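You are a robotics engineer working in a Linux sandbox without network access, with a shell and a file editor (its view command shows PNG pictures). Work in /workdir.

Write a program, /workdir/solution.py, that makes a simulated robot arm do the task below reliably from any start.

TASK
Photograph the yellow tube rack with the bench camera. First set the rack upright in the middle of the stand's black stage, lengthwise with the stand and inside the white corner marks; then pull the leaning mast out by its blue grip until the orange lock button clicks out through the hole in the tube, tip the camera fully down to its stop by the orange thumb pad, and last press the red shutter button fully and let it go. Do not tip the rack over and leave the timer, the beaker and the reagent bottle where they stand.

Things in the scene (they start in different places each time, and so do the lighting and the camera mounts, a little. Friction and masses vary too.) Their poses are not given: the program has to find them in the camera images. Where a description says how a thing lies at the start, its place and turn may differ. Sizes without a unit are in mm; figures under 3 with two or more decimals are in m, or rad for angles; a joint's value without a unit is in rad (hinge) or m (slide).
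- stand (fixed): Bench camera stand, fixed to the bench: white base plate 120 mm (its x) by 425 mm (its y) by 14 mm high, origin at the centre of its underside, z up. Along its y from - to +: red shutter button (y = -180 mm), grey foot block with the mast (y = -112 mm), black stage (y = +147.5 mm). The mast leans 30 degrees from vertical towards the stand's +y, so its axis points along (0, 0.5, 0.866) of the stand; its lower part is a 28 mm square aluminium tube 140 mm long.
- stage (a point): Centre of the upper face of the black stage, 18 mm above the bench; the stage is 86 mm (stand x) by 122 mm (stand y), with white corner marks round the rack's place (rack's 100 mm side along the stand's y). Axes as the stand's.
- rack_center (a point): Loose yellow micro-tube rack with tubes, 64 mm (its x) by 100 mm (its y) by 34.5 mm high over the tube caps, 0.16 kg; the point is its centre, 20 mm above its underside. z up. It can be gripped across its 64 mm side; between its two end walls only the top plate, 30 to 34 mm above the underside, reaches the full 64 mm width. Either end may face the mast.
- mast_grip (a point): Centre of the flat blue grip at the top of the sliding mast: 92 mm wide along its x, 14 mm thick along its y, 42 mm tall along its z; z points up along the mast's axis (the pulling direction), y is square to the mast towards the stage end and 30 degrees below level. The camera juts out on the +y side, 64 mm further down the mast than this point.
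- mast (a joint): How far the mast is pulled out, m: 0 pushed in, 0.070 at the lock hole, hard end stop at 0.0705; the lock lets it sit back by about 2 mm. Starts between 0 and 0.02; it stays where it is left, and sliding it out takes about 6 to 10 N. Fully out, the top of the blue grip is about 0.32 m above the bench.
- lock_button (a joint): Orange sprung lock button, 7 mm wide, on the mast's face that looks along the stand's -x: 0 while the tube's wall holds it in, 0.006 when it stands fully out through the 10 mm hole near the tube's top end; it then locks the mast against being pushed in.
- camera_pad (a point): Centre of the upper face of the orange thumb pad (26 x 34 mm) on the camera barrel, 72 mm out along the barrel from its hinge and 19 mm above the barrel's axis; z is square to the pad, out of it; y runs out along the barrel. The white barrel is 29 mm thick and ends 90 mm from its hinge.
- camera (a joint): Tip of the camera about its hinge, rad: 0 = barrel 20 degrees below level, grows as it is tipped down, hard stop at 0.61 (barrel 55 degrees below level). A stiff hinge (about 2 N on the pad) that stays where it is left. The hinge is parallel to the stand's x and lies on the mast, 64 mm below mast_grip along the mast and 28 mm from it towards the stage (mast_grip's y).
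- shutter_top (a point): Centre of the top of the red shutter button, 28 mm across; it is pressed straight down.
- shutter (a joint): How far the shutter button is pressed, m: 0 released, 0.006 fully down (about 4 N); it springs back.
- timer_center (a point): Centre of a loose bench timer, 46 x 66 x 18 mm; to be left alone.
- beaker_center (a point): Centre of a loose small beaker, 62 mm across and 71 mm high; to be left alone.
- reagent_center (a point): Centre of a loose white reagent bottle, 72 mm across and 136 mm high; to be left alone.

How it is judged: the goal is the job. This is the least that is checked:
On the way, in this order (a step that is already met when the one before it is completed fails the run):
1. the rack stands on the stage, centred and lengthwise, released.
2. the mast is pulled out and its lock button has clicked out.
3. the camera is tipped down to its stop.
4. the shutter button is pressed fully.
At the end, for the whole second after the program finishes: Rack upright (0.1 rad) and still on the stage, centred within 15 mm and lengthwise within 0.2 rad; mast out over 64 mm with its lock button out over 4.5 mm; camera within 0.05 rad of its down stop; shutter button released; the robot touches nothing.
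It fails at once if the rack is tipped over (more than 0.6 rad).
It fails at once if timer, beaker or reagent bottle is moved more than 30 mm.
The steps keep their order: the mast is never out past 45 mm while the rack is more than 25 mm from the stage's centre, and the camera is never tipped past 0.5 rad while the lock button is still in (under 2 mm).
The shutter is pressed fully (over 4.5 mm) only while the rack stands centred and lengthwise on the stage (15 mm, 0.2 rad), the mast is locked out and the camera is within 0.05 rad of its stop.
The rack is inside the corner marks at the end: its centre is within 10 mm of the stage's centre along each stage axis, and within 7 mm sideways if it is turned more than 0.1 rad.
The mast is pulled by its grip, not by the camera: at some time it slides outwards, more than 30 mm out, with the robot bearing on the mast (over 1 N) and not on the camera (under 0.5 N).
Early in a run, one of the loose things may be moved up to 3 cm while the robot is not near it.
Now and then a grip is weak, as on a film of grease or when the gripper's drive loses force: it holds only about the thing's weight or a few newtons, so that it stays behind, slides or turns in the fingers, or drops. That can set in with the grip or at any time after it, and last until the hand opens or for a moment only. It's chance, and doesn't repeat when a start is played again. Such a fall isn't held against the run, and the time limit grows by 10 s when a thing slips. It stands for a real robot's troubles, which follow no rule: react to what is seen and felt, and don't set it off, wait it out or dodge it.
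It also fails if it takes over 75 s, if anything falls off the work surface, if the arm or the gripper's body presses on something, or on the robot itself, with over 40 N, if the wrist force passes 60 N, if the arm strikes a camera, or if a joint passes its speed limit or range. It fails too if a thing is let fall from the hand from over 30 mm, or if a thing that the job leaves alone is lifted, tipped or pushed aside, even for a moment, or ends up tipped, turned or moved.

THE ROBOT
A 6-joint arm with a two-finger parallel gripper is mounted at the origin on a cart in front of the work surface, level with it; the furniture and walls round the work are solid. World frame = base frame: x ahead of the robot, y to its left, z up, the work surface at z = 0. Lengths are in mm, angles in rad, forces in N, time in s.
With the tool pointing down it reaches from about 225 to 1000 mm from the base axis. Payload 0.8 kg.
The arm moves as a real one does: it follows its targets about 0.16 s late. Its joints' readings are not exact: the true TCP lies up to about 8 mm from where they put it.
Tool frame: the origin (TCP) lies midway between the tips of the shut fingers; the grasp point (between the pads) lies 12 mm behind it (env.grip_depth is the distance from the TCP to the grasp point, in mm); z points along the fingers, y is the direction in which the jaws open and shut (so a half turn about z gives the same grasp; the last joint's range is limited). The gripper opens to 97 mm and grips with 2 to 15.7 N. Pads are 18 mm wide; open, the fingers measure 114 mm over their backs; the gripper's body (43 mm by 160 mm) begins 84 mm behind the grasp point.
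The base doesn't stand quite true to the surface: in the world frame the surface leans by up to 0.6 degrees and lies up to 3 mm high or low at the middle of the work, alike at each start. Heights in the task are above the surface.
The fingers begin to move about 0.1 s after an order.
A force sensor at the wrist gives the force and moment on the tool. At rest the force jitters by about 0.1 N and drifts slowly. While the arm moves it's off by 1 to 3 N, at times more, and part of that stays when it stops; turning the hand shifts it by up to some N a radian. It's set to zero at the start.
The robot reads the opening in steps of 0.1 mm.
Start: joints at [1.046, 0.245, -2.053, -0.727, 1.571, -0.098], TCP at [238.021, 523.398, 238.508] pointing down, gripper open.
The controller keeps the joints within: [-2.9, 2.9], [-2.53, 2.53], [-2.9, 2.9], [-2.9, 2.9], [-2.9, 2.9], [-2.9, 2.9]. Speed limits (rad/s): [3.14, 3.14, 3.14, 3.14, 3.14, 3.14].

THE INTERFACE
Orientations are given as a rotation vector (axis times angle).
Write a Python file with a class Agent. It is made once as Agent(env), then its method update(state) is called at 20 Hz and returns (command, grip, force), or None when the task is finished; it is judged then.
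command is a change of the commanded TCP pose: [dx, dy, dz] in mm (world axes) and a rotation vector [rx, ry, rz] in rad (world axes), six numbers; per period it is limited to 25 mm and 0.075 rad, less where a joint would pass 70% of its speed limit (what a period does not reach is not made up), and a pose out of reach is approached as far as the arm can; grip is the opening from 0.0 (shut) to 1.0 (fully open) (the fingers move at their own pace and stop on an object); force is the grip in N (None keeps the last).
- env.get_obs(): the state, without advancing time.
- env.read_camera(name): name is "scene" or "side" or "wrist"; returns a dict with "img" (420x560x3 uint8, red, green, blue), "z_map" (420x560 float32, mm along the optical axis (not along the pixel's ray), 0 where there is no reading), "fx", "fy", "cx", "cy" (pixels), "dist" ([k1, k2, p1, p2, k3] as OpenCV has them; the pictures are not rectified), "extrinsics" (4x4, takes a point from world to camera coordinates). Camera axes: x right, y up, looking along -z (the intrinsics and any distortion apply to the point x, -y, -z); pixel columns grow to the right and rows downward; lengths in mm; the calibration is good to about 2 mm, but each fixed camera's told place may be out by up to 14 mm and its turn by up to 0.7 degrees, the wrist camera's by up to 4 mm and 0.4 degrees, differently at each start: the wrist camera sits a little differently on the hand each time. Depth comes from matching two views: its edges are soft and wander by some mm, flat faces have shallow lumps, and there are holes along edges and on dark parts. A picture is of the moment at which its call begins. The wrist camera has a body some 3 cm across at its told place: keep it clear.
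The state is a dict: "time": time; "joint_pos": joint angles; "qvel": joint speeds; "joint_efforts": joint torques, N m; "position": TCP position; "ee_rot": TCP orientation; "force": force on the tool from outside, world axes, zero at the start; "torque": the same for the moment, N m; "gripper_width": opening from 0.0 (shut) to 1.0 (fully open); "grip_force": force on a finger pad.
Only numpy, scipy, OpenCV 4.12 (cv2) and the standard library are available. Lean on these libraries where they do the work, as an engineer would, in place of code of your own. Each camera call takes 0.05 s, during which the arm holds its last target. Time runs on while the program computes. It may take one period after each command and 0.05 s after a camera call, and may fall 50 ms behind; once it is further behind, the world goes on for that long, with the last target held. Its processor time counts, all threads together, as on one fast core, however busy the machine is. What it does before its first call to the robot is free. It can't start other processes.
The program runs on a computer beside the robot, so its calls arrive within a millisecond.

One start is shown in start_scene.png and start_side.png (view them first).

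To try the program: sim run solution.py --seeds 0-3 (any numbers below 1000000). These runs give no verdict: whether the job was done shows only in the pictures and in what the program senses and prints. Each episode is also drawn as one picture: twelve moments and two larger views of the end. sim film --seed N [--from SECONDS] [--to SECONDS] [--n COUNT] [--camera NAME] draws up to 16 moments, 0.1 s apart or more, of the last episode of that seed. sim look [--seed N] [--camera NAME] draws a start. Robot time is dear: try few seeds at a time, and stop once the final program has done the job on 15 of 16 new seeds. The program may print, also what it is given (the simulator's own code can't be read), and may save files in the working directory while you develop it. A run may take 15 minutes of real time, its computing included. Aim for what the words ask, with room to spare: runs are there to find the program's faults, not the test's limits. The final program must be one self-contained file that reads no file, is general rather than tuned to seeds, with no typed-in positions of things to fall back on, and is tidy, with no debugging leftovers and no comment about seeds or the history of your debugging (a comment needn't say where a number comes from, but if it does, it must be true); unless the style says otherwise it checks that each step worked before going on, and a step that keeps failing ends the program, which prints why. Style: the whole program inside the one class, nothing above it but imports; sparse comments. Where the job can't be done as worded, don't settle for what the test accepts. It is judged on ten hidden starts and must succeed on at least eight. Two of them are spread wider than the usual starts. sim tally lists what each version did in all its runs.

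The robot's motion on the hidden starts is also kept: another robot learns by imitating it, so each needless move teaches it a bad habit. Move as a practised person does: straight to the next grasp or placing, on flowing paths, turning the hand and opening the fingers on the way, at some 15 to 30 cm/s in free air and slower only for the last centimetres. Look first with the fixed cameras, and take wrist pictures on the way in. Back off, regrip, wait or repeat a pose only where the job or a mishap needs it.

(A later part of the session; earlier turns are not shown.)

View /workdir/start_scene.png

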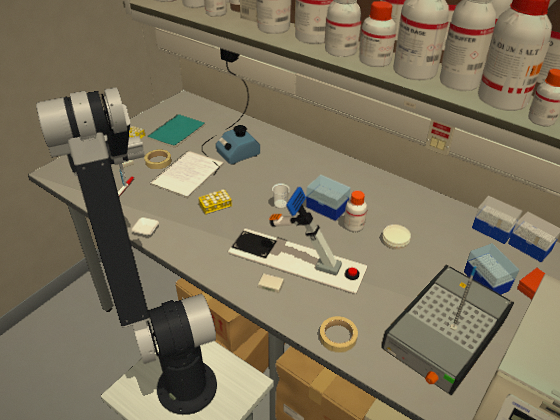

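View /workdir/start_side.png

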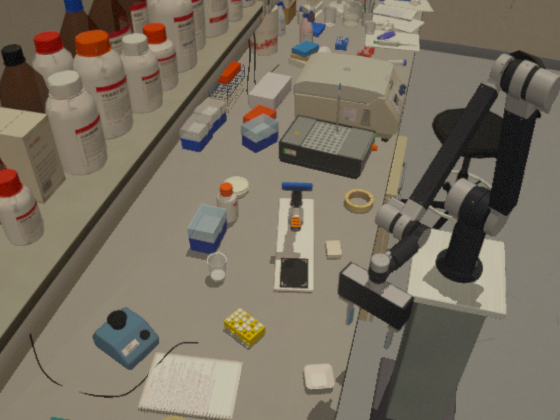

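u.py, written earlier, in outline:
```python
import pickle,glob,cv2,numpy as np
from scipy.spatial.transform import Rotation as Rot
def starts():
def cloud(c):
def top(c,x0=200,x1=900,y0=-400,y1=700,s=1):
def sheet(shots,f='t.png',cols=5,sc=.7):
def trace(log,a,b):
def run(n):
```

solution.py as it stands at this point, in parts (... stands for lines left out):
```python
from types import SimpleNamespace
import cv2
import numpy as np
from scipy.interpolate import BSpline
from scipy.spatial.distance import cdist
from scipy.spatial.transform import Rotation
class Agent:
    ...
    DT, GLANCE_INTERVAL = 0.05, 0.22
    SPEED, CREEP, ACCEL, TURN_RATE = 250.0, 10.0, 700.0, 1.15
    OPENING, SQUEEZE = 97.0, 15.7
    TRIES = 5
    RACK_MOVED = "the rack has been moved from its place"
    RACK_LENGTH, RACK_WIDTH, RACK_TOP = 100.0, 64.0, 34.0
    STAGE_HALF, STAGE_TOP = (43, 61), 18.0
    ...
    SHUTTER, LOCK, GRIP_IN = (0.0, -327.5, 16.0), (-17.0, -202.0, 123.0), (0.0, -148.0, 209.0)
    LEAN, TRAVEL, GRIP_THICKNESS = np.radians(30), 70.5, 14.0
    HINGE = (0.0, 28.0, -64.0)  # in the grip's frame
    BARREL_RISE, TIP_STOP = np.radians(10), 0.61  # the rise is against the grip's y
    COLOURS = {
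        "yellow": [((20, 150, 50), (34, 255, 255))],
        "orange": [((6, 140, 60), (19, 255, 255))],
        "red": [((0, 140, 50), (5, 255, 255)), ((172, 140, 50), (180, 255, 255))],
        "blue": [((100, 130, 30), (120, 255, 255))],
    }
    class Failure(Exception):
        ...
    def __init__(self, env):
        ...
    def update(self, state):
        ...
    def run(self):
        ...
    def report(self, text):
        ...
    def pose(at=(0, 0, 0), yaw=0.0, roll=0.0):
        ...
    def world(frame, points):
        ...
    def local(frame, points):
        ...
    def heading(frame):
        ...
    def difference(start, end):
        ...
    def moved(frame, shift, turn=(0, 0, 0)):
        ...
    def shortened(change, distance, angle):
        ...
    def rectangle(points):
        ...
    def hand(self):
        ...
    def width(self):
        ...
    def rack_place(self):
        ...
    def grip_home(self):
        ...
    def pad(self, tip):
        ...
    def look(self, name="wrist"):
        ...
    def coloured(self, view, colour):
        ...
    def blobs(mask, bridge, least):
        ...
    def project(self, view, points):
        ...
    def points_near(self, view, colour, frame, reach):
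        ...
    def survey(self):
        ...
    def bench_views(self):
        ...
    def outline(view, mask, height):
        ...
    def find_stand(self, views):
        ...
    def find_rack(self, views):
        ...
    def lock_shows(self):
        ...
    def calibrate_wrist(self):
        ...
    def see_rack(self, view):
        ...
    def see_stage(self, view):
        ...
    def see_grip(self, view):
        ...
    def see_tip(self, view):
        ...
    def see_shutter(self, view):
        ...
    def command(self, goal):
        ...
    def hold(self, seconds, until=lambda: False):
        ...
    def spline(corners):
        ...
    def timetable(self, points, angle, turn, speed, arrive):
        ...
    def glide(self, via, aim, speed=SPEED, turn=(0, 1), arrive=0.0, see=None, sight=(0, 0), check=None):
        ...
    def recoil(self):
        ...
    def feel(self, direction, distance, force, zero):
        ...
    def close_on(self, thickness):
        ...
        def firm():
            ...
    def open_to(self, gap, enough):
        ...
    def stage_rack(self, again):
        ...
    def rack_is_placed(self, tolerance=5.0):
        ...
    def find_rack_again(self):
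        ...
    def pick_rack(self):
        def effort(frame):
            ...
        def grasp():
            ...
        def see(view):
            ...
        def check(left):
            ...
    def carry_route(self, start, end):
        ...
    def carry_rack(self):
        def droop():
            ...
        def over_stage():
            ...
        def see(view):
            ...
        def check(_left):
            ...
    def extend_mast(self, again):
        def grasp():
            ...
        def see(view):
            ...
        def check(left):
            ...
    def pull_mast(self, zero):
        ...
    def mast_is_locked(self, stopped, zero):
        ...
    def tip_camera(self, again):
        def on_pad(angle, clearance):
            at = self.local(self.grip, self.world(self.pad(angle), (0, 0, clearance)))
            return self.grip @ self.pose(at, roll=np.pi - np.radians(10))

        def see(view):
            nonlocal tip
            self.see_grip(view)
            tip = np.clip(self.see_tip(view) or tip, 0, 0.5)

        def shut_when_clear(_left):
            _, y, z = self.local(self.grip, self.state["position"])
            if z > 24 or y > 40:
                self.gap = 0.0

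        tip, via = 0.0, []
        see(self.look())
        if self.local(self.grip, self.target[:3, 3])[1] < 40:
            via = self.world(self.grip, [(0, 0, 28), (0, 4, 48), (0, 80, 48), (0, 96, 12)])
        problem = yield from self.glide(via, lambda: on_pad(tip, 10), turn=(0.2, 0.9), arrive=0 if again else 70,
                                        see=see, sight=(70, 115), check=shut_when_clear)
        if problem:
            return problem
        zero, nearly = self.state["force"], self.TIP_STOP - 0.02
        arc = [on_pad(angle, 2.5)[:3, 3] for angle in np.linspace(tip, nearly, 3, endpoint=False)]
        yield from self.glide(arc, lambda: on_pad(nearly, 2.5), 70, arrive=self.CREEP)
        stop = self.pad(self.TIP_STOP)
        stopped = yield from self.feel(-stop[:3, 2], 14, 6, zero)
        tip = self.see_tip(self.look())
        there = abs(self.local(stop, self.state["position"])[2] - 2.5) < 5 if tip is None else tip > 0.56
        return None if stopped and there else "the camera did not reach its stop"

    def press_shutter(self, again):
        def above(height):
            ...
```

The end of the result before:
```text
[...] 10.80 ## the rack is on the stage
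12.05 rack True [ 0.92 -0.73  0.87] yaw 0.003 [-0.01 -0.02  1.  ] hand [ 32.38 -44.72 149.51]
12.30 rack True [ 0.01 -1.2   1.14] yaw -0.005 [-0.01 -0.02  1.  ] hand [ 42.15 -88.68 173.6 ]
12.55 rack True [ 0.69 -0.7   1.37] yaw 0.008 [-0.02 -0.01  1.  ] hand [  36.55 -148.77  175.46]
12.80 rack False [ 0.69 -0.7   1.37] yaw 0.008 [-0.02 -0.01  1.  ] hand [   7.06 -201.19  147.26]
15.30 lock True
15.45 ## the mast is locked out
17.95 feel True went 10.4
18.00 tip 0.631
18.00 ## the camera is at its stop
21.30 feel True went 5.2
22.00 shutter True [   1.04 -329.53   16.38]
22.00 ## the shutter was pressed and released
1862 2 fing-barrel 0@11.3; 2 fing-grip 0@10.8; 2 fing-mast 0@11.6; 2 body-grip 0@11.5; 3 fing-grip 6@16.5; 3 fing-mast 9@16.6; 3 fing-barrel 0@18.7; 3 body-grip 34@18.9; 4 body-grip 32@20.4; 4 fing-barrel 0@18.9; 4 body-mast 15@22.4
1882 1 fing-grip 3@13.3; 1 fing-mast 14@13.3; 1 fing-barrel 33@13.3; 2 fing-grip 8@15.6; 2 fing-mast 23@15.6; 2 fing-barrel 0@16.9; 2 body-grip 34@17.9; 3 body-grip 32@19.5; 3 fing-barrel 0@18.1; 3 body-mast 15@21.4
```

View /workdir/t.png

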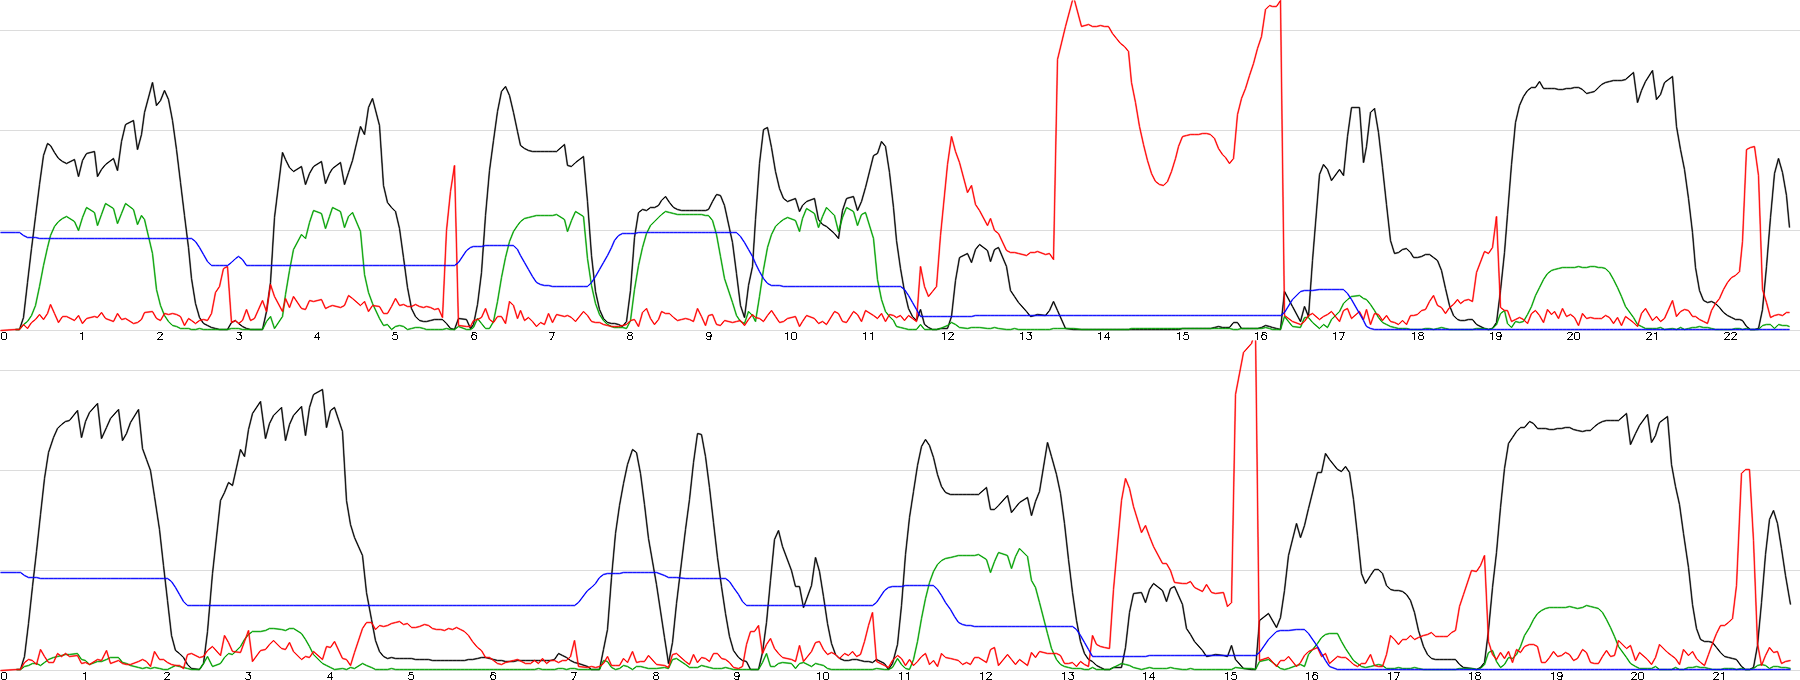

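```bash
cd /workdir; rm data/run_*; awk 'length>110{print FILENAME": "FNR": "length}' solution.py; wc -l solution.py; sed -n '1,85p;355,700p' solution.py
```

```text
solution.py: 738: 113
777 solution.py
from types import SimpleNamespace

import cv2
import numpy as np
from scipy.interpolate import BSpline
from scipy.spatial.distance import cdist
from scipy.spatial.transform import Rotation


class Agent:
    """Sets the rack on the stage, pulls the mast out, tips the camera and presses the shutter.

    Poses are 4x4 matrices in mm. Each step is a generator that yields one command per period
    and returns None if it worked, or else what went wrong.
    """

    DT, GLANCE_INTERVAL = 0.05, 0.22
    SPEED, CREEP, ACCEL, TURN_RATE = 250.0, 10.0, 700.0, 1.15
    OPENING, SQUEEZE = 97.0, 15.7
    TRIES = 5
    RACK_MOVED = "the rack has been moved from its place"

    RACK_LENGTH, RACK_WIDTH, RACK_TOP = 100.0, 64.0, 34.0
    STAGE_HALF, STAGE_TOP = (43, 61), 18.0
    # In the stage's frame; GRIP_IN is the blue grip with the mast pushed in.
    SHUTTER, LOCK, GRIP_IN = (0.0, -327.5, 16.0), (-17.0, -202.0, 123.0), (0.0, -148.0, 209.0)
    LEAN, TRAVEL, GRIP_THICKNESS = np.radians(30), 70.5, 14.0
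    HINGE = (0.0, 28.0, -64.0)  # in the grip's frame
    BARREL_RISE, TIP_STOP = np.radians(10), 0.61  # the rise is against the grip's y
    COLOURS = {
        "yellow": [((20, 150, 50), (34, 255, 255))],
        "orange": [((6, 140, 60), (19, 255, 255))],
        "red": [((0, 140, 50), (5, 255, 255)), ((172, 140, 50), (180, 255, 255))],
        "blue": [((100, 130, 30), (120, 255, 255))],
    }

    class Failure(Exception):
        pass

    def __init__(self, env):
        self.env = env
        self.rays = {}
        self.mount, self.mount_error = None, np.zeros(3)
        self.gap = self.OPENING
        self.pace = 0.0
        self.job = self.run()

    def update(self, state):
        self.state = state
        try:
            return next(self.job, None)
        except self.Failure as why:
            self.report(f"giving up: {why}")
            return None

    def run(self):
        self.target = self.hand()
        self.calibrate_wrist()
        self.survey()
        steps = [(self.stage_rack, "the rack is on the stage"),
                 (self.extend_mast, "the mast is locked out"),
                 (self.tip_camera, "the camera is at its stop"),
                 (self.press_shutter, "the shutter was pressed and released")]
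        index, tries = 0, [0] * len(steps)
        while index < len(steps):
            step, success = steps[index]
            problem = yield from step(again=tries[index] > 0)
            tries[index] += 1
            self.report(problem or success)
            if not problem:
                index += 1
            elif tries[index] >= self.TRIES:
                raise self.Failure(f"after {tries[index]} tries, {problem}")
            elif problem == self.RACK_MOVED:
                index = 0

    def report(self, text):
        print(f"{self.state['time']:5.1f} s  {text}")

    # ---- Geometry ----

    @staticmethod
    def pose(at=(0, 0, 0), yaw=0.0, roll=0.0):
        frame = np.eye(4)
        frame[:3, :3] = Rotation.from_euler("xz", [roll, yaw]).as_matrix()
        shade = cv2.remap(shade, pixels, None, cv2.INTER_LINEAR, borderMode=cv2.BORDER_REPLICATE)
        kernel = np.array([[-0.5, -0.5, 0, 0.5, 0.5]])
        evidence = []
        for axis, along_axis in ((1, kernel), (0, kernel.T)):
            step = cv2.filter2D(shade, -1, along_axis) * clear
            step = np.sign(step) * np.maximum(abs(step) - 0.6, 0)  # shadows' edges are weaker
            edges = np.zeros((2 * hy + 1, 2 * hx + 1), np.float32)
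            np.moveaxis(edges, axis, 0)[[0, -1]] = [[-1], [1]]
            evidence.append(cv2.matchTemplate(step, edges, cv2.TM_CCORR))
        best = np.unravel_index(np.argmax(sum(evidence)), evidence[0].shape)
        dy, dx = np.array(best) - search
        inside = clear & (abs(x - dx) < hx - 3) & (abs(y - dy) < hy - 3)
        heights = cv2.remap(height, pixels, None, cv2.INTER_NEAREST)[inside]
        heights = heights[abs(heights) < 16]
        if evidence[0][best] < 12 or evidence[1][best] < 12 or len(heights) < 100:
            return False
        self.stage = self.stage @ self.pose((dx, dy, np.median(heights)))
        return True

    def see_grip(self, view):
        """Refines the blue grip's place from its top edge."""
        points = self.points_near(view, "blue", self.grip, (75, 30, 80))
        in_hand = self.local(view.hand, self.world(self.grip, points))
        points = points[(abs(in_hand[:, 0]) > 13) | (in_hand[:, 2] > 4)]  # the pads are blue too
        if len(points) < 300:
            return False
        edge = points[points[:, 2] > np.percentile(points[:, 2], 90) - 4]
        low, high = np.percentile(edge, [1, 99], axis=0)
        (length, thickness, _), (x, y, _) = high - low, (low + high) / 2
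        if not (45 < length < 97 and 7 < thickness < 20):
            return False
        whole = length > 80
        self.grip = self.grip @ self.pose((x if whole else 0, y, np.median(edge[:, 2]) - 21))
        return True

    def see_tip(self, view):
        """The camera's tip angle from the orange pad, or None."""
        points = self.points_near(view, "orange", self.grip @ self.pose(self.HINGE), (30, 110, 60))
        _, y, z = points[points[:, 1] > 40].T
        if len(y) < 150:
            return None
        return self.BARREL_RISE + np.median(np.arcsin(19 / np.hypot(y, z)) - np.arctan2(z, y))

    def see_shutter(self, view):
        points = self.points_near(view, "red", self.shutter, (45, 45, 25))
        if len(points) < 100:
            return False
        top = points[points[:, 2] > np.percentile(points[:, 2], 75) - 2.5]
        centre, radius = cv2.minEnclosingCircle(top[:, :2].astype(np.float32))
        if not 11 < radius < 15:
            return False
        self.shutter = self.shutter @ self.pose((*centre, np.median(top[:, 2])))
        return True

    # ---- Motion ----

    def command(self, goal):
        change = self.shortened(self.difference(self.target, goal), 22.0, 0.074)
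        self.target = self.moved(self.target, change[:3], change[3:])
        return change, self.gap / self.OPENING, self.SQUEEZE

    def hold(self, seconds, until=lambda: False):
        self.pace = 0.0
        for _ in range(round(seconds / self.DT)):
            if until():
                break
            yield self.command(self.target)

    @staticmethod
    def spline(corners):
        degree = min(3, len(corners) - 1)
        knots = np.r_[[0] * degree, np.linspace(0, 1, len(corners) - degree + 1), [1] * degree]
        return BSpline(knots, np.array(corners), degree)(np.linspace(0, 1, 120))

    def timetable(self, points, angle, turn, speed, arrive):
        """The time at each point of a path, and the share of the hand's turn done by then."""
        steps = np.diff(points, axis=0)
        lengths = np.linalg.norm(steps, axis=1) + 1e-6
        ends = np.cumsum(lengths)
        middles = ends - lengths / 2
        phase = (middles / ends[-1] - turn[0]) / (turn[1] - turn[0])
        turning = lengths * np.clip(np.minimum(phase, 1 - phase), 0, 0.2)
        turning /= turning.sum()
        bend = np.linalg.norm(np.gradient(steps / lengths[:, None], axis=0), axis=1) / lengths
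        limit = np.minimum(np.sqrt(1.5 * self.ACCEL / (bend + 1e-9)), speed)
        limit = np.minimum(limit, self.TURN_RATE * lengths / (angle * turning + 1e-9))
        squares, places = np.r_[self.pace, limit, arrive] ** 2, np.r_[0, middles, ends[-1]]
        speeds = np.sqrt((squares + 2 * self.ACCEL * abs(middles[:, None] - places)).min(1))
        return np.r_[0, np.cumsum(lengths / speeds)], np.r_[0, np.cumsum(turning)]

    def glide(self, via, aim, speed=SPEED, turn=(0, 1), arrive=0.0, see=None, sight=(0, 0), check=None):
        """Sweeps past the via points to aim(), following it as it is refined.

        The hand turns over the share of the way given by turn. While the distance left is within
        sight, wrist pictures go to see(view). A problem from check(distance left) ends the move.
        """
        start, planned = self.target, aim()
        rotation = self.difference(start, planned)[3:]
        points = self.spline([start[:3, 3], *via, planned[:3, 3]])
        times, shares = self.timetable(points, np.linalg.norm(rotation), turn, speed, arrive)
        began, shift, self.pace = self.state["time"], np.zeros(6), 0.0
        glanced = -np.inf
        while True:
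            now = self.state["time"] - began + self.DT
            left = np.linalg.norm(aim()[:3, 3] - self.state["position"])
            if check and (problem := check(left)):
                return problem
            if now > 0.4 and (yield from self.recoil()):
                return "the hand ran into something"
            glance = sight[0] < left < sight[1] and now - glanced > self.GLANCE_INTERVAL
            if glance:
                # This target is held during the camera call too, so it leads by half a period.
                glanced, now = now, now + self.DT / 2
            owed = self.difference(planned, aim()) - shift
            shift += self.shortened(0.4 * owed, 5.0, 0.03) * min(now / 0.5, 1)
            point = np.array([np.interp(now, times, column) for column in points.T])
            on_path = self.moved(start, point - start[:3, 3], np.interp(now, times, shares) * rotation)
            yield self.command(self.moved(on_path, shift[:3], shift[3:]))
            if glance:
                see(self.look())
            owed = self.difference(self.target, aim())
            if now >= times[-1] and np.linalg.norm(owed[:3]) < 1 and np.linalg.norm(owed[3:]) < 0.01:
                self.pace = arrive
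                return None

    def recoil(self):
        """Backs away if something blocks the move; returns whether it had to."""
        ahead = self.target[:3, 3] - self.state["position"]
        ahead /= max(np.linalg.norm(ahead), 3)
        if -self.state["force"] @ ahead < 18:
            return False
        back = self.moved(self.hand(), -25 * ahead)
        for _ in range(8):
            yield self.command(back)
        return True

    def feel(self, direction, distance, force, zero):
        """Creeps on until the force against the move passes a limit; returns whether it did."""
        self.pace = 0.0
        stride = self.CREEP * self.DT
        for _ in range(round(distance / stride)):
            if (zero - self.state["force"]) @ direction > force:
                return True
            yield self.command(self.moved(self.target, direction * stride))
        return False

    def close_on(self, thickness):
        """Shuts the fingers, afresh if the grip feels weak; returns whether they hold that thickness."""
        def firm():
            return self.state["grip_force"] > self.SQUEEZE / 2

        for last_try in (False, True):
            self.gap = 0.0
            yield from self.hold(0.6, lambda: self.width() < thickness + 1)
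            yield from self.hold(0.1, firm)
            if abs(self.width() - thickness) > 4:
                return False
            if firm() or last_try:
                return True
            yield from self.open_to(thickness + 10, thickness + 3)

    def open_to(self, gap, enough):
        self.gap = gap
        yield from self.hold(1.0, lambda: self.width() > enough)

    # ---- The rack ----

    def stage_rack(self, again):
        if again:
            yield from self.find_rack_again()
            if self.rack_is_placed():
                return None
        if problem := (yield from self.pick_rack()):
            return problem
        if not again:
            self.stage[2, 3] = self.rack[2, 3] - self.RACK_TOP + self.STAGE_TOP
        if problem := (yield from self.carry_rack()):
            return problem
        yield from self.open_to(84, self.RACK_WIDTH + 2)
        view = self.look()
        self.see_stage(view)
        if not (self.see_rack(view) and self.rack_is_placed()):
            return "the rack is not square in the middle of the stage"
        return None

    def rack_is_placed(self, tolerance=5.0):
        error = np.linalg.inv(self.rack_place()) @ self.rack
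        skew = error[[1, 2, 2], [0, 0, 1]]
        return abs(error[:3, 3]).max() < tolerance and abs(skew).max() < 0.012 * tolerance

    def find_rack_again(self):
        yield from self.open_to(self.OPENING, 75)
        height = self.local(self.stage, self.target[:3, 3])[2]
        via, above = [], self.moved(self.target, (0, 0, 120 - height))
        if height > 150:  # on the way back from the mast
            via = [self.world(self.stage, (0, 15, 240))]
            above = self.stage @ self.pose((0, 0, 120), np.pi / 2, np.pi)
        yield from self.glide(via, lambda: above)
        view = self.look()
        self.see_stage(view)
        if not self.see_rack(view) and not self.find_rack(self.bench_views()):
            raise self.Failure("no camera shows the rack any more")

    def pick_rack(self):
        def effort(frame):
            to_place = np.arccos(np.clip(frame[:3, 0] @ self.stage[:3, 1], -1, 1))
            from_here = np.arccos(np.clip(frame[:3, 0] @ self.target[:3, 0], -1, 1))
            near_wrist_limit = frame[:2, 0] @ frame[:2, 3] < -0.8 * np.linalg.norm(frame[:2, 3])
            return from_here + 3 * to_place + 100 * near_wrist_limit

        def grasp():
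            leaning = self.rack[2, 2] < np.cos(0.08)
            rack = self.rack if leaning else self.pose(self.rack[:3, 3], self.heading(self.rack))
            return rack @ self.pose((0, 0, -20), roll=np.pi)

        def see(view):
            nonlocal seen
            seen |= self.see_rack(view)
            self.see_stage(view)

        def check(left):
            return "the wrist camera does not show the rack" if left < 95 and not seen else None

        seen = False
        self.rack = min(self.rack, self.rack @ self.pose(yaw=np.pi), key=effort)
        height = min(self.target[2, 3] - grasp()[2, 3], 240)
        via = self.world(grasp(), [(0, 0, -0.72 * height), (0, 0, -0.38 * height)])
        self.gap = 92.0
        problem = yield from self.glide(via, grasp, turn=(0, 0.8), see=see, sight=(70, 270), check=check)
        if not problem and not (yield from self.close_on(self.RACK_WIDTH)):
            return "the fingers missed the rack"
        return problem

    def carry_route(self, start, end):
        """Via points of a low carry that keeps away from tall things.

        It comes in a little from the side, so that the rack does not hide the stage's corner.
        """
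        top = max(end[2] + 28, start[2] + 25)
        a, b = np.r_[start[:2], top], np.r_[end[:2], top]
        side = np.cross(b - a, (0, 0, 1)) / (np.linalg.norm(b - a) + 1e-6)
        routes = []
        for bow in range(-100, 101, 10):
            middle = 0.35 * a + 0.65 * b + bow * side
            via = [a - (0, 0, 8), 0.9 * a + 0.1 * b, middle, b, b - (0, 0, 12)]
            path = self.spline([start, *via, end])[30:]
            away = np.linalg.norm(path[:, :2] - end[:2], axis=1)
            room = cdist(path[away > 40, :2], self.obstacles).min(initial=80)
            aside = -self.local(self.stage, path[np.argmin(abs(away - 60))])[0]
            view = min(max(aside, -aside - 15), 32) if away[0] > 60 else 0
            routes.append((room + view - 0.15 * abs(bow), via))
        return max(routes, key=lambda route: route[0])[1]

    def carry_rack(self):
        def droop():
            return self.RACK_LENGTH / 2 * abs(held[2, 0])

        def over_stage():
            return self.rack_place() @ self.pose((0, 0, 2 + droop()), roll=np.pi) @ self.pose(-held[:3, 3])

        def see(view):
            nonlocal held
            if self.see_rack(view):
                held = np.linalg.inv(view.hand) @ self.rack
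            self.see_stage(view)

        def check(_left):
            self.rack = self.hand() @ held
            return "the rack slipped out of the fingers" if self.width() < self.RACK_WIDTH - 8 else None

        held = np.linalg.inv(self.hand()) @ self.rack
        via = self.carry_route(self.target[:3, 3], over_stage()[:3, 3])
        problem = yield from self.glide(via, over_stage, turn=(0.08, 0.75), arrive=self.CREEP,
                                        see=see, sight=(25, np.inf), check=check)
        if not check(0):
            underside = self.target[2, 3] - held[2, 3] - self.RACK_TOP
            floor = self.stage[2, 3] - (self.STAGE_TOP if problem else 0)
            yield from self.feel(np.array([0, 0, -1.0]), underside - floor + 6, 3, self.state["force"])
            self.rack = self.hand() @ held
        return problem

    # ---- The mast ----

    def extend_mast(self, again):
        def grasp():
            return self.grip @ self.pose((0, 0, -14), roll=np.pi)

        def see(view):
            nonlocal seen, rack_moved
            seen |= self.see_grip(view)
            rack_moved |= self.see_rack(view) and not self.rack_is_placed(9)

        def check(left):
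            if self.local(self.stage, self.state["position"])[2] > 70:
                self.gap = 44.0
            if rack_moved:
                return self.RACK_MOVED
            return "the wrist camera does not show the blue grip" if left < 55 and not seen else None

        seen = rack_moved = False
        if again and self.local(self.stage, self.target[:3, 3])[2] > 150:
            yield from self.open_to(44, 28)
            see(self.look())
            via = [self.world(grasp(), (0, 0, 0.7 * self.local(grasp(), self.target[:3, 3])[2]))]
        else:
            self.grip = self.grip_home() @ self.pose((0, 0, 10))
            rise = self.world(self.stage, [(0, 0, 90), (0, 10, 205)])
            onto_axis = self.world(self.grip, [(0, 12, 100), (0, 0, 50)])
            via = [*rise[rise[:, 2] > self.target[2, 3]], *onto_axis]
        problem = yield from self.glide(via, grasp, turn=(0.08, 0.88), see=see, sight=(40, 140), check=check)
        if problem:
            return problem
        zero = self.state["force"]
        if not (yield from self.close_on(self.GRIP_THICKNESS)):
            return "the fingers missed the blue grip"
        stopped = yield from self.pull_mast(zero)
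        if not (yield from self.mast_is_locked(stopped, zero)):
            return "the lock button did not click out" if stopped else "the pull ended short of the stop"
        yield from self.open_to(40, self.GRIP_THICKNESS + 2)
        return None

    def pull_mast(self, zero):
        """Pulls along the mast, yielding sideways; returns whether its end stop was felt."""
        axis, home = self.grip[:3, 2], self.grip_home()
        lead = (self.grip[:3, 3] - self.state["position"]) @ axis
        speed, pulls = 0.0, []
        glanced = self.state["time"]
        commanded = glanced - self.DT
        while self.width() > self.GRIP_THICKNESS - 4:
            if self.state["time"] - glanced > self.GLANCE_INTERVAL:
                glanced, view = self.state["time"], self.look()
                if self.see_grip(view) and (self.grip[:3, 3] - view.hand[:3, 3]) @ axis < lead - 7:
                    return False
            left = self.TRAVEL - lead - self.local(home, self.state["position"])[2]
            force = self.state["force"] - zero
            pulls.append(-force @ axis)
            sliding = np.median(pulls[-12:-2]) if len(pulls) > 8 else 12
            if left < 12 and pulls[-1] > max(sliding + 4, 11):
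                return True
            if pulls[-1] > 24 or left < -15:
                return False
            # Under this load the arm stays some 7 mm behind its target.
            coming = max((self.target[:3, 3] - self.state["position"]) @ axis - 7, 0)
            elapsed, commanded = self.state["time"] - commanded, self.state["time"]
            speed = min(speed + 250 * elapsed, 85, max(6 * (left - coming), 15))
            sideways = force + pulls[-1] * axis
```

```bash
cd /workdir; python3 - <<'E'
s=open('solution.py').read()
def rep(a,b):
    global s
    assert s.count(a)==1,(s.count(a),a); s=s.replace(a,b)
rep('''        def droop():
            return self.RACK_LENGTH / 2 * abs(held[2, 0])

        def over_stage():
            return self.rack_place() @ self.pose((0, 0, 2 + droop()), roll=np.pi) @ self.pose(-held[:3, 3])
''','''        def over_stage():
            x, y, z = held[:3, 3]
            droop = self.RACK_LENGTH / 2 * abs(held[2, 0])
            along = max(-x, -12)  # any nearer the mast, the gripper's body could touch the camera
            return self.rack_place() @ self.pose((along, y, z + droop + 2), roll=np.pi)
''')
rep('''        def check(_left):
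            self.rack = self.hand() @ held
            return "the rack slipped out of the fingers" if self.width() < self.RACK_WIDTH - 8 else None
''','''        def holding():
            return self.width() > self.RACK_WIDTH - 8

        def check(_left):
            self.rack = self.hand() @ held
            return None if holding() else "the rack slipped out of the fingers"
''')
rep("        if not check(0):\n","        if holding():\n")
rep('''        problem = yield from self.glide(via, lambda: on_pad(tip, 10), turn=(0.2, 0.9), arrive=0 if again else 70,
                                        see=see, sight=(70, 115), check=shut_when_clear)''','''        problem = yield from self.glide(via, lambda: on_pad(tip, 10), turn=(0.2, 0.9), see=see,
                                        sight=(70, 115), check=shut_when_clear, arrive=0 if again else 70)''')
rep("  # the rise is against the grip's y","  # the untipped barrel rises from the grip's y")
rep("def close_on(self, thickness):\n        \"\"\"Shuts the fingers, afresh if the grip feels weak; returns whether they hold that thickness.\"\"\"","def close_on(self, thickness):\n        \"\"\"Shuts the fingers, once more if the grip feels weak; returns whether the thing is in them.\"\"\"")
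open('solution.py','w').write(s)
E
awk 'length>110' solution.py; sed -n '715,790p' solution.py; python3 - <<'E'
from u import *
d=starts()[9]
for cam in('scene','side'):
    P,ok=cloud(d[cam]);p=P[cv2.erode(ok.astype(np.uint8),None)>0]
    q=p[(abs(p[:,1])<400)&(p[:,0]>700)&(p[:,2]>200)];print(cam,'shelf x,z',np.percentile(q[:,0],[.5,5]),np.percentile(q[q[:,0]<np.percentile(q[:,0],5),2],[5,95]))
    for y0 in range(-340,-560,-30):
        q=p[(p[:,0]>400)&(p[:,0]<720)&(p[:,1]<y0)&(p[:,1]>y0-30)];print('  y',y0,np.percentile(q[:,2],[90,99.9]))
E
```

```text
        axis, start = self.grip[:3, 2], self.state["position"]
        yield from self.feel(-axis, 24, 12, zero)
        yield from self.hold(0.15)
        return (start - self.state["position"]) @ axis < 4.5 and (self.state["force"] - zero) @ axis > 9

    # ---- The camera and the shutter ----

    def tip_camera(self, again):
        def on_pad(angle, clearance):
            at = self.local(self.grip, self.world(self.pad(angle), (0, 0, clearance)))
            return self.grip @ self.pose(at, roll=np.pi - np.radians(10))

        def see(view):
            nonlocal tip
            self.see_grip(view)
            tip = np.clip(self.see_tip(view) or tip, 0, 0.5)

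        def shut_when_clear(_left):
            _, y, z = self.local(self.grip, self.state["position"])
            if z > 24 or y > 40:
                self.gap = 0.0

        tip, via = 0.0, []
        see(self.look())
        if self.local(self.grip, self.target[:3, 3])[1] < 40:
            via = self.world(self.grip, [(0, 0, 28), (0, 4, 48), (0, 80, 48), (0, 96, 12)])
        problem = yield from self.glide(via, lambda: on_pad(tip, 10), turn=(0.2, 0.9), see=see,
                                        sight=(70, 115), check=shut_when_clear, arrive=0 if again else 70)
        if problem:
            return problem
        zero, nearly = self.state["force"], self.TIP_STOP - 0.02
        arc = [on_pad(angle, 2.5)[:3, 3] for angle in np.linspace(tip, nearly, 3, endpoint=False)]
        yield from self.glide(arc, lambda: on_pad(nearly, 2.5), 70, arrive=self.CREEP)
        stop = self.pad(self.TIP_STOP)
        stopped = yield from self.feel(-stop[:3, 2], 14, 6, zero)
        tip = self.see_tip(self.look())
        there = abs(self.local(stop, self.state["position"])[2] - 2.5) < 5 if tip is None else tip > 0.56
        return None if stopped and there else "the camera did not reach its stop"

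    def press_shutter(self, again):
        def above(height):
            return lambda: self.shutter @ self.pose((0, 0, height), roll=np.pi)

        if not again:
            self.shutter = self.stage @ self.pose(self.SHUTTER)
        via = []
        if self.local(self.stage, self.target[:3, 3])[1] > self.GRIP_IN[1]:
            round_mast = self.world(self.stage, [(-110, -35, 250), (-125, -195, 250)])
            via = [self.world(self.target, (0, 0, -45)), *round_mast,
                   *self.world(self.shutter, [(-10, -8, 150), (0, 0, 60)])]
        problem = yield from self.glide(via, above(3), turn=(0.1, 0.7), arrive=30,
                                        see=self.see_shutter, sight=(55, 200))
        if problem:
            return problem
        zero, top = self.state["force"], self.shutter[2, 3]
        yield from self.glide([], above(-5), 30, arrive=self.CREEP)
        stopped = yield from self.feel(np.array([0, 0, -1.0]), 10, 6.5, zero)
        stroke = top - self.state["position"][2]
        yield from self.glide([], above(45))
        yield from self.hold(0.4, lambda: self.state["position"][2] > top + 38)
        seen = self.see_shutter(self.look())
        if not (stopped and 4.5 < stroke < 11):
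            return "the shutter button did not go fully down"
        if seen and self.shutter[2, 3] < top - 3:
            return "the shutter button did not spring back"
        return None
scene shelf x,z [827.28 834.47] [488.63 530.69]
  y -340 [110.09 116.  ]
  y -370 [108.26 114.48]
  y -400 [106.35 112.62]
  y -430 [107.68 193.34]
  y -460 [112.   152.48]
  y -490 [106.04 110.71]
  y -520 [102.77 107.95]
  y -550 [ 98.7  108.24]
side shelf x,z [826.12 831.79] [467.16 512.03]
  y -340 [ 91.56 100.6 ]
  y -370 [91.77 99.33]
  y -400 [91.12 95.64]
  y -430 [90.4 96.4]
  y -460 [ 89.96 103.  ]
  y -490 [ 89.27 203.96]
  y -520 [206.31 247.87]
  y -550 [207.33 247.52]
```

```bash
cd /workdir; sim run solution.py --seeds 1001-1004; sim run solution.py --seeds 1005-1008
```

```text
seed 1001: ran (17.67 s, 0.07 s of it while the program computed)
  peaks (forces smoothed over 0.04 s; joint_speed as a share of its limit): {'wrist_N': 23.12, 'joint_speed': 0.5}
  printed:
      5.0 s  the rack is on the stage
      9.6 s  the mast is locked out
     12.2 s  the camera is at its stop
     16.4 s  the shutter was pressed and released
seed 1002: ran (17.0 s, 0.05 s of it while the program computed)
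  peaks (forces smoothed over 0.04 s; joint_speed as a share of its limit): {'wrist_N': 29.2, 'joint_speed': 0.53}
  printed:
      4.5 s  the rack is on the stage
      9.2 s  the mast is locked out
     11.7 s  the camera is at its stop
     15.7 s  the shutter was pressed and released
seed 1003: ran (17.31 s, 0.06 s of it while the program computed)
  peaks (forces smoothed over 0.04 s; joint_speed as a share of its limit): {'wrist_N': 23.25, 'joint_speed': 0.38}
  printed:
      5.1 s  the rack is on the stage
      9.5 s  the mast is locked out
     12.0 s  the camera is at its stop
     16.0 s  the shutter was pressed and released
seed 1004: ran (17.61 s, 0.06 s of it while the program computed)
  peaks (forces smoothed over 0.04 s; joint_speed as a share of its limit): {'wrist_N': 27.73, 'joint_speed': 0.39}
  printed:
      5.2 s  the rack is on the stage
      9.7 s  the mast is locked out
     12.3 s  the camera is at its stop
     16.3 s  the shutter was pressed and released
seed 1001 drawn, picture: /workdir/pics/film_29_1001.png
seed 1002 drawn, picture: /workdir/pics/film_29_1002.png
seed 1003 drawn, picture: /workdir/pics/film_29_1003.png
seed 1004 drawn, picture: /workdir/pics/film_29_1004.png
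4 run
seed 1005: ran (17.41 s, 0.06 s of it while the program computed)
  peaks (forces smoothed over 0.04 s; joint_speed as a share of its limit): {'wrist_N': 31.67, 'joint_speed': 0.38}
  printed:
      4.9 s  the rack is on the stage
      9.6 s  the mast is locked out
     12.2 s  the camera is at its stop
     16.1 s  the shutter was pressed and released
seed 1006: ran (17.65 s, 0.05 s of it while the program computed)
  peaks (forces smoothed over 0.04 s; joint_speed as a share of its limit): {'wrist_N': 27.41, 'joint_speed': 0.4}
  printed:
      5.0 s  the rack is on the stage
      9.8 s  the mast is locked out
     12.3 s  the camera is at its stop
     16.4 s  the shutter was pressed and released
seed 1007: ran (17.6 s, 0.05 s of it while the program computed)
  peaks (forces smoothed over 0.04 s; joint_speed as a share of its limit): {'wrist_N': 29.55, 'joint_speed': 0.39}
  printed:
      5.3 s  the rack is on the stage
      9.8 s  the mast is locked out
     12.3 s  the camera is at its stop
     16.3 s  the shutter was pressed and released
seed 1008: ran (17.6 s, 0.05 s of it while the program computed)
  peaks (forces smoothed over 0.04 s; joint_speed as a share of its limit): {'wrist_N': 22.75, 'joint_speed': 0.52}
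  printed:
      5.3 s  the rack is on the stage
      9.7 s  the mast is locked out
     12.2 s  the camera is at its stop
     16.3 s  the shutter was pressed and released
seed 1005 drawn, picture: /workdir/pics/film_33_1005.png
seed 1006 drawn, picture: /workdir/pics/film_33_1006.png
seed 1007 drawn, picture: /workdir/pics/film_33_1007.png
seed 1008 drawn, picture: /workdir/pics/film_33_1008.png
4 run
```

```bash
cd /workdir; cat > ends.py <<'E'
import cv2,glob,sys,numpy as np
ims=[]
for s in sys.argv[1:]:
    im=cv2.imread(sorted(glob.glob(f'pics/film_*_{s}.png'))[-1]);c=cv2.resize(im[820:1020,800:1000],None,fx=2.4,fy=2.4,interpolation=cv2.INTER_CUBIC);cv2.putText(c,s,(5,22),0,.8,(0,255,255),2);ims.append(c)
cv2.imwrite('t.png',np.vstack([np.hstack(ims[i:i+4]) for i in range(0,len(ims),4)]))
E
python3 ends.py $(seq 1001 1008)
```

View /workdir/t.png

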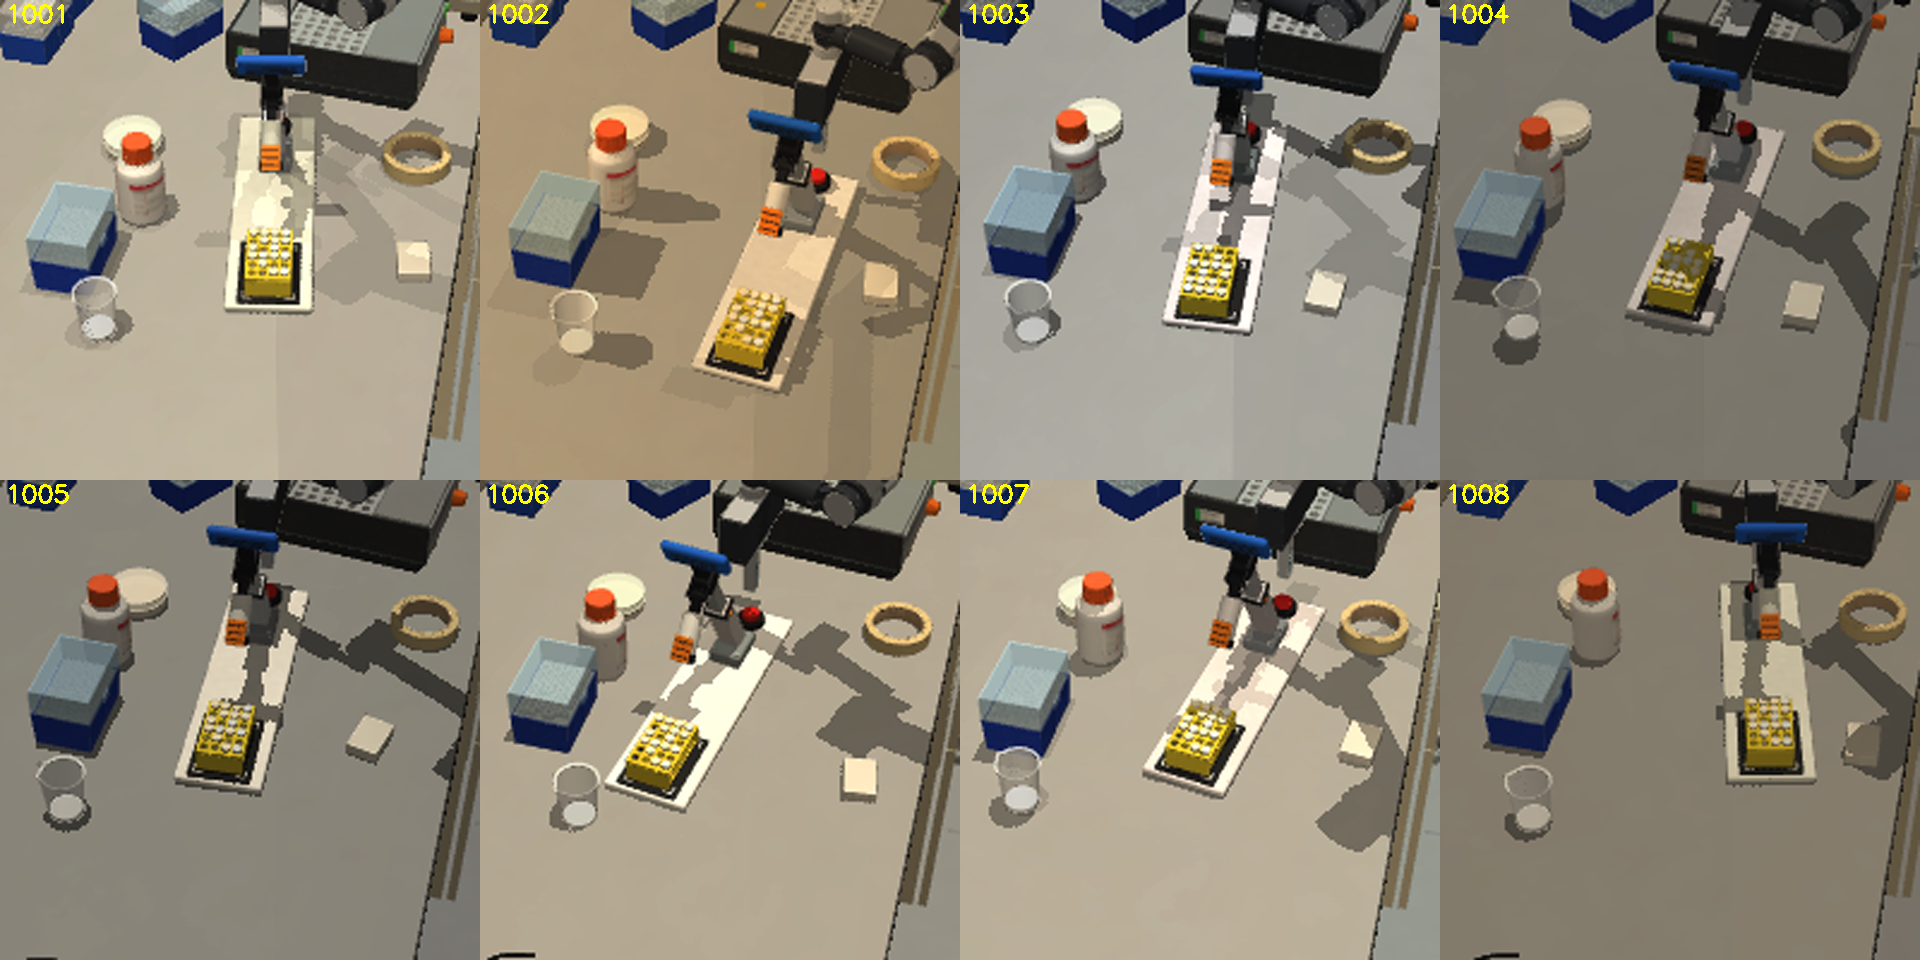

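```bash
cd /workdir; (sim run solution.py --seeds 1009-1012; sim run solution.py --seeds 1013-1016) | grep -v drawn; python3 ends.py $(seq 1009 1016); sim tally | tail -4
```

View /workdir/t.png

```text
seed 1009: ran (17.27 s, 0.07 s of it while the program computed)
  peaks (forces smoothed over 0.04 s; joint_speed as a share of its limit): {'wrist_N': 28.71, 'joint_speed': 0.39}
  printed:
      5.0 s  the rack is on the stage
      9.7 s  the mast is locked out
     12.1 s  the camera is at its stop
     16.0 s  the shutter was pressed and released
seed 1010: ran (17.36 s, 0.06 s of it while the program computed)
  peaks (forces smoothed over 0.04 s; joint_speed as a share of its limit): {'wrist_N': 23.12, 'joint_speed': 0.38}
  printed:
      5.2 s  the rack is on the stage
      9.6 s  the mast is locked out
     12.1 s  the camera is at its stop
     16.1 s  the shutter was pressed and released
seed 1011: ran (17.61 s, 0.06 s of it while the program computed)
  peaks (forces smoothed over 0.04 s; joint_speed as a share of its limit): {'wrist_N': 23.67, 'joint_speed': 0.5}
  printed:
      5.2 s  the rack is on the stage
      9.8 s  the mast is locked out
     12.3 s  the camera is at its stop
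     16.3 s  the shutter was pressed and released
seed 1012: ran (18.51 s, 0.06 s of it while the program computed)
  peaks (forces smoothed over 0.04 s; joint_speed as a share of its limit): {'wrist_N': 26.19, 'joint_speed': 0.44}
  printed:
      6.0 s  the rack is on the stage
     10.4 s  the mast is locked out
     13.0 s  the camera is at its stop
     17.2 s  the shutter was pressed and released
4 run
seed 1013: ran (17.75 s, 0.05 s of it while the program computed)
  peaks (forces smoothed over 0.04 s; joint_speed as a share of its limit): {'wrist_N': 26.85, 'joint_speed': 0.38}
  printed:
      5.3 s  the rack is on the stage
      9.8 s  the mast is locked out
     12.4 s  the camera is at its stop
     16.4 s  the shutter was pressed and released
seed 1014: ran (17.4 s, 0.05 s of it while the program computed)
  peaks (forces smoothed over 0.04 s; joint_speed as a share of its limit): {'wrist_N': 20.89, 'joint_speed': 0.49}
  printed:
      5.0 s  the rack is on the stage
      9.5 s  the mast is locked out
     12.1 s  the camera is at its stop
     16.1 s  the shutter was pressed and released
seed 1015: ran (16.96 s, 0.06 s of it while the program computed)
  peaks (forces smoothed over 0.04 s; joint_speed as a share of its limit): {'wrist_N': 25.67, 'joint_speed': 0.4}
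  printed:
      4.7 s  the rack is on the stage
      9.1 s  the mast is locked out
     11.6 s  the camera is at its stop
     15.7 s  the shutter was pressed and released
seed 1016: ran (17.05 s, 0.05 s of it while the program computed)
  peaks (forces smoothed over 0.04 s; joint_speed as a share of its limit): {'wrist_N': 26.93, 'joint_speed': 0.4}
  printed:
      4.8 s  the rack is on the stage
      9.3 s  the mast is locked out
     11.9 s  the camera is at its stop
     15.8 s  the shutter was pressed and released
4 run
version 9, dev.py: 1 runs, on seeds 4; peak wrist force 24 N, highest fall 0 mm, largest shift of a thing to be left alone 0 mm
version 10, dev.py: 1 runs, on seeds 9; peak wrist force 34 N, highest fall 0 mm, largest shift of a thing to be left alone 0 mm
version 11, dev.py: 1 runs, on seeds 10; peak wrist force 33 N, highest fall 0 mm, largest shift of a thing to be left alone 0 mm
version 12, solution.py as it stands: 16 runs, on seeds 1001-1016; peak wrist force 32 N, highest fall 0 mm, largest shift of a thing to be left alone 0 mm
```

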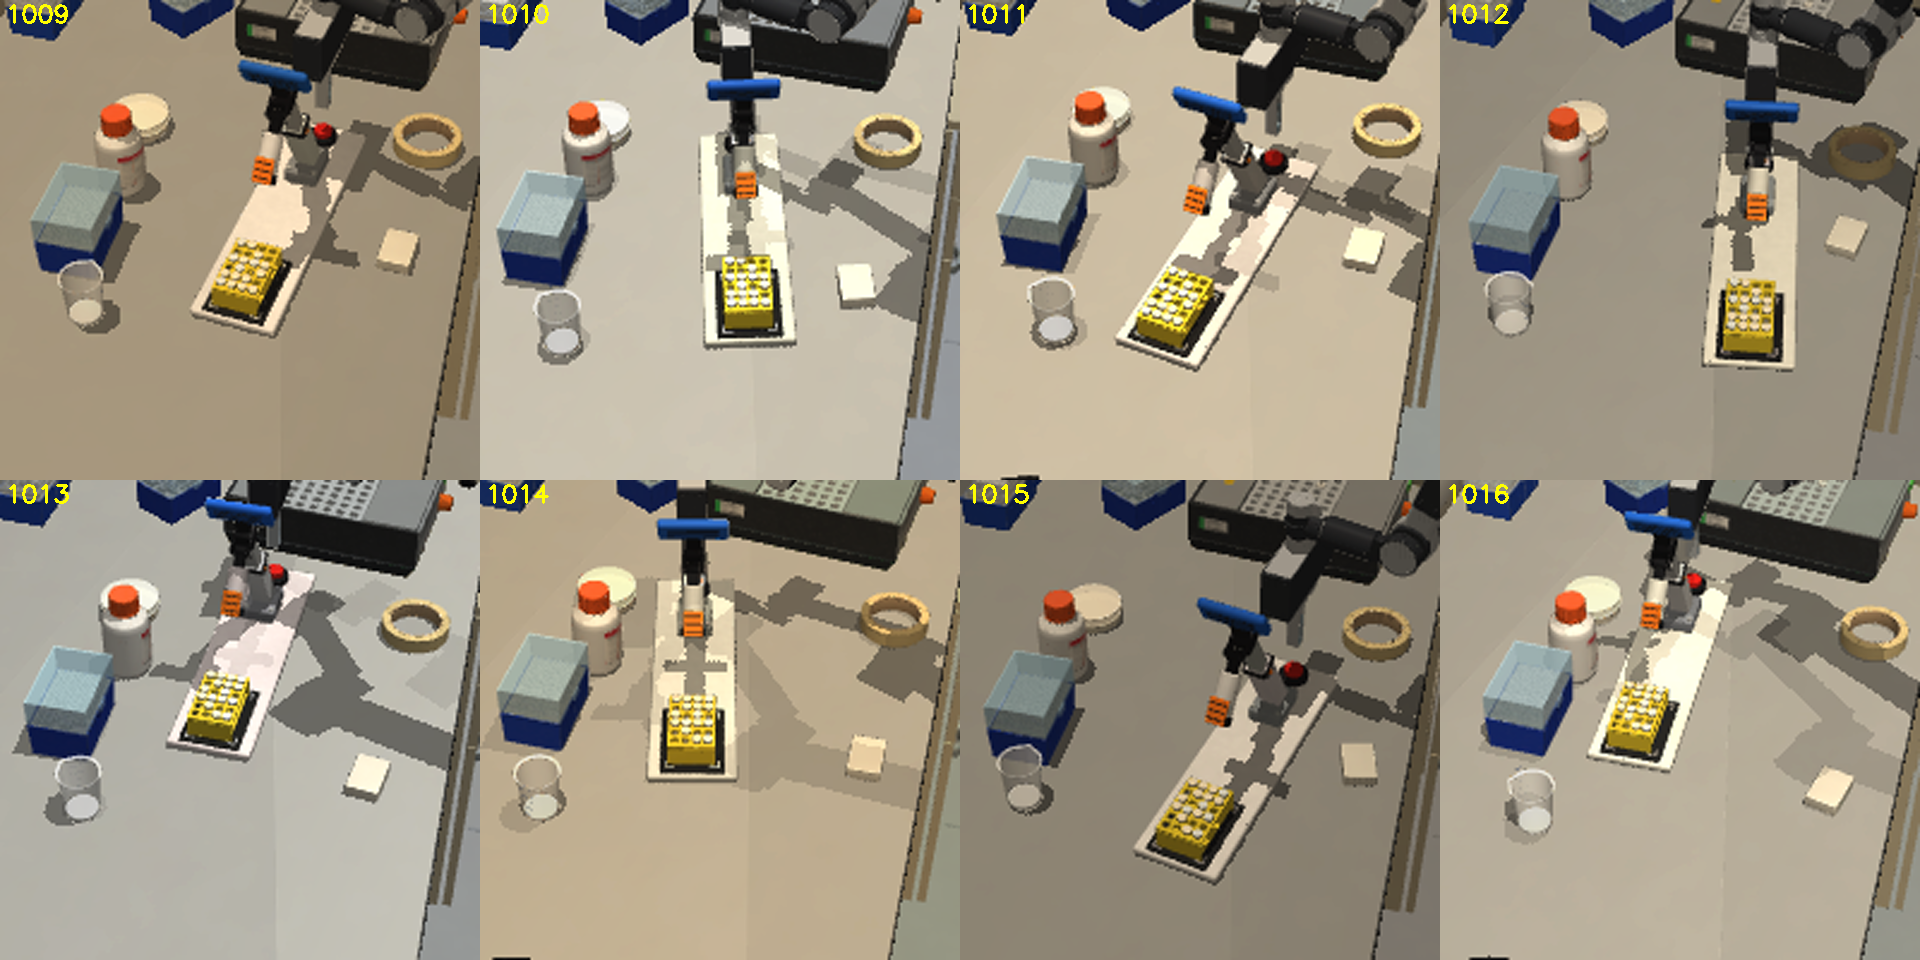

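```bash
cd /workdir; sim film --seed 1012 --from 1.8 --to 6.3 --n 16 --camera wrist; cp $(ls -t pics/part_*1012* | head -1) /tmp/f.png; rm -rf data __pycache__ cap.py mont.py u.py t1.py t2.py t3.py t.png t2.png m_*.png m_base.py m[A-E].py mkdev.py dev.py off.py kin.py kin.npy clear.py routes.py summ.py after.py stress.py ends.py out.txt; ls; sim tally | tail -1
```

View /tmp/f.png

```text
picture: /workdir/pics/part_1_1012.png
pics
solution.py
start_scene.png
start_side.png
version 12, solution.py as it stands: 16 runs, on seeds 1001-1016; peak wrist force 32 N, highest fall 0 mm, largest shift of a thing to be left alone 0 mm
```

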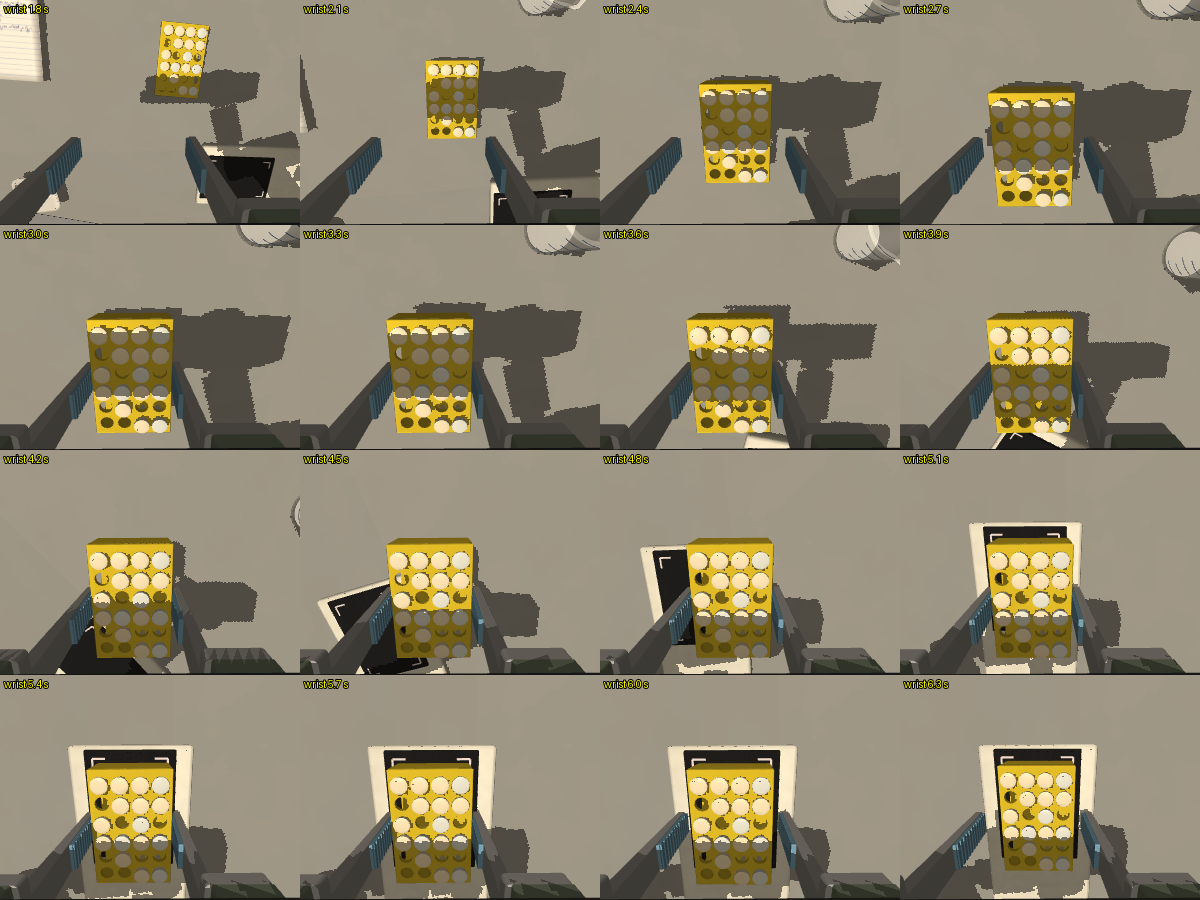

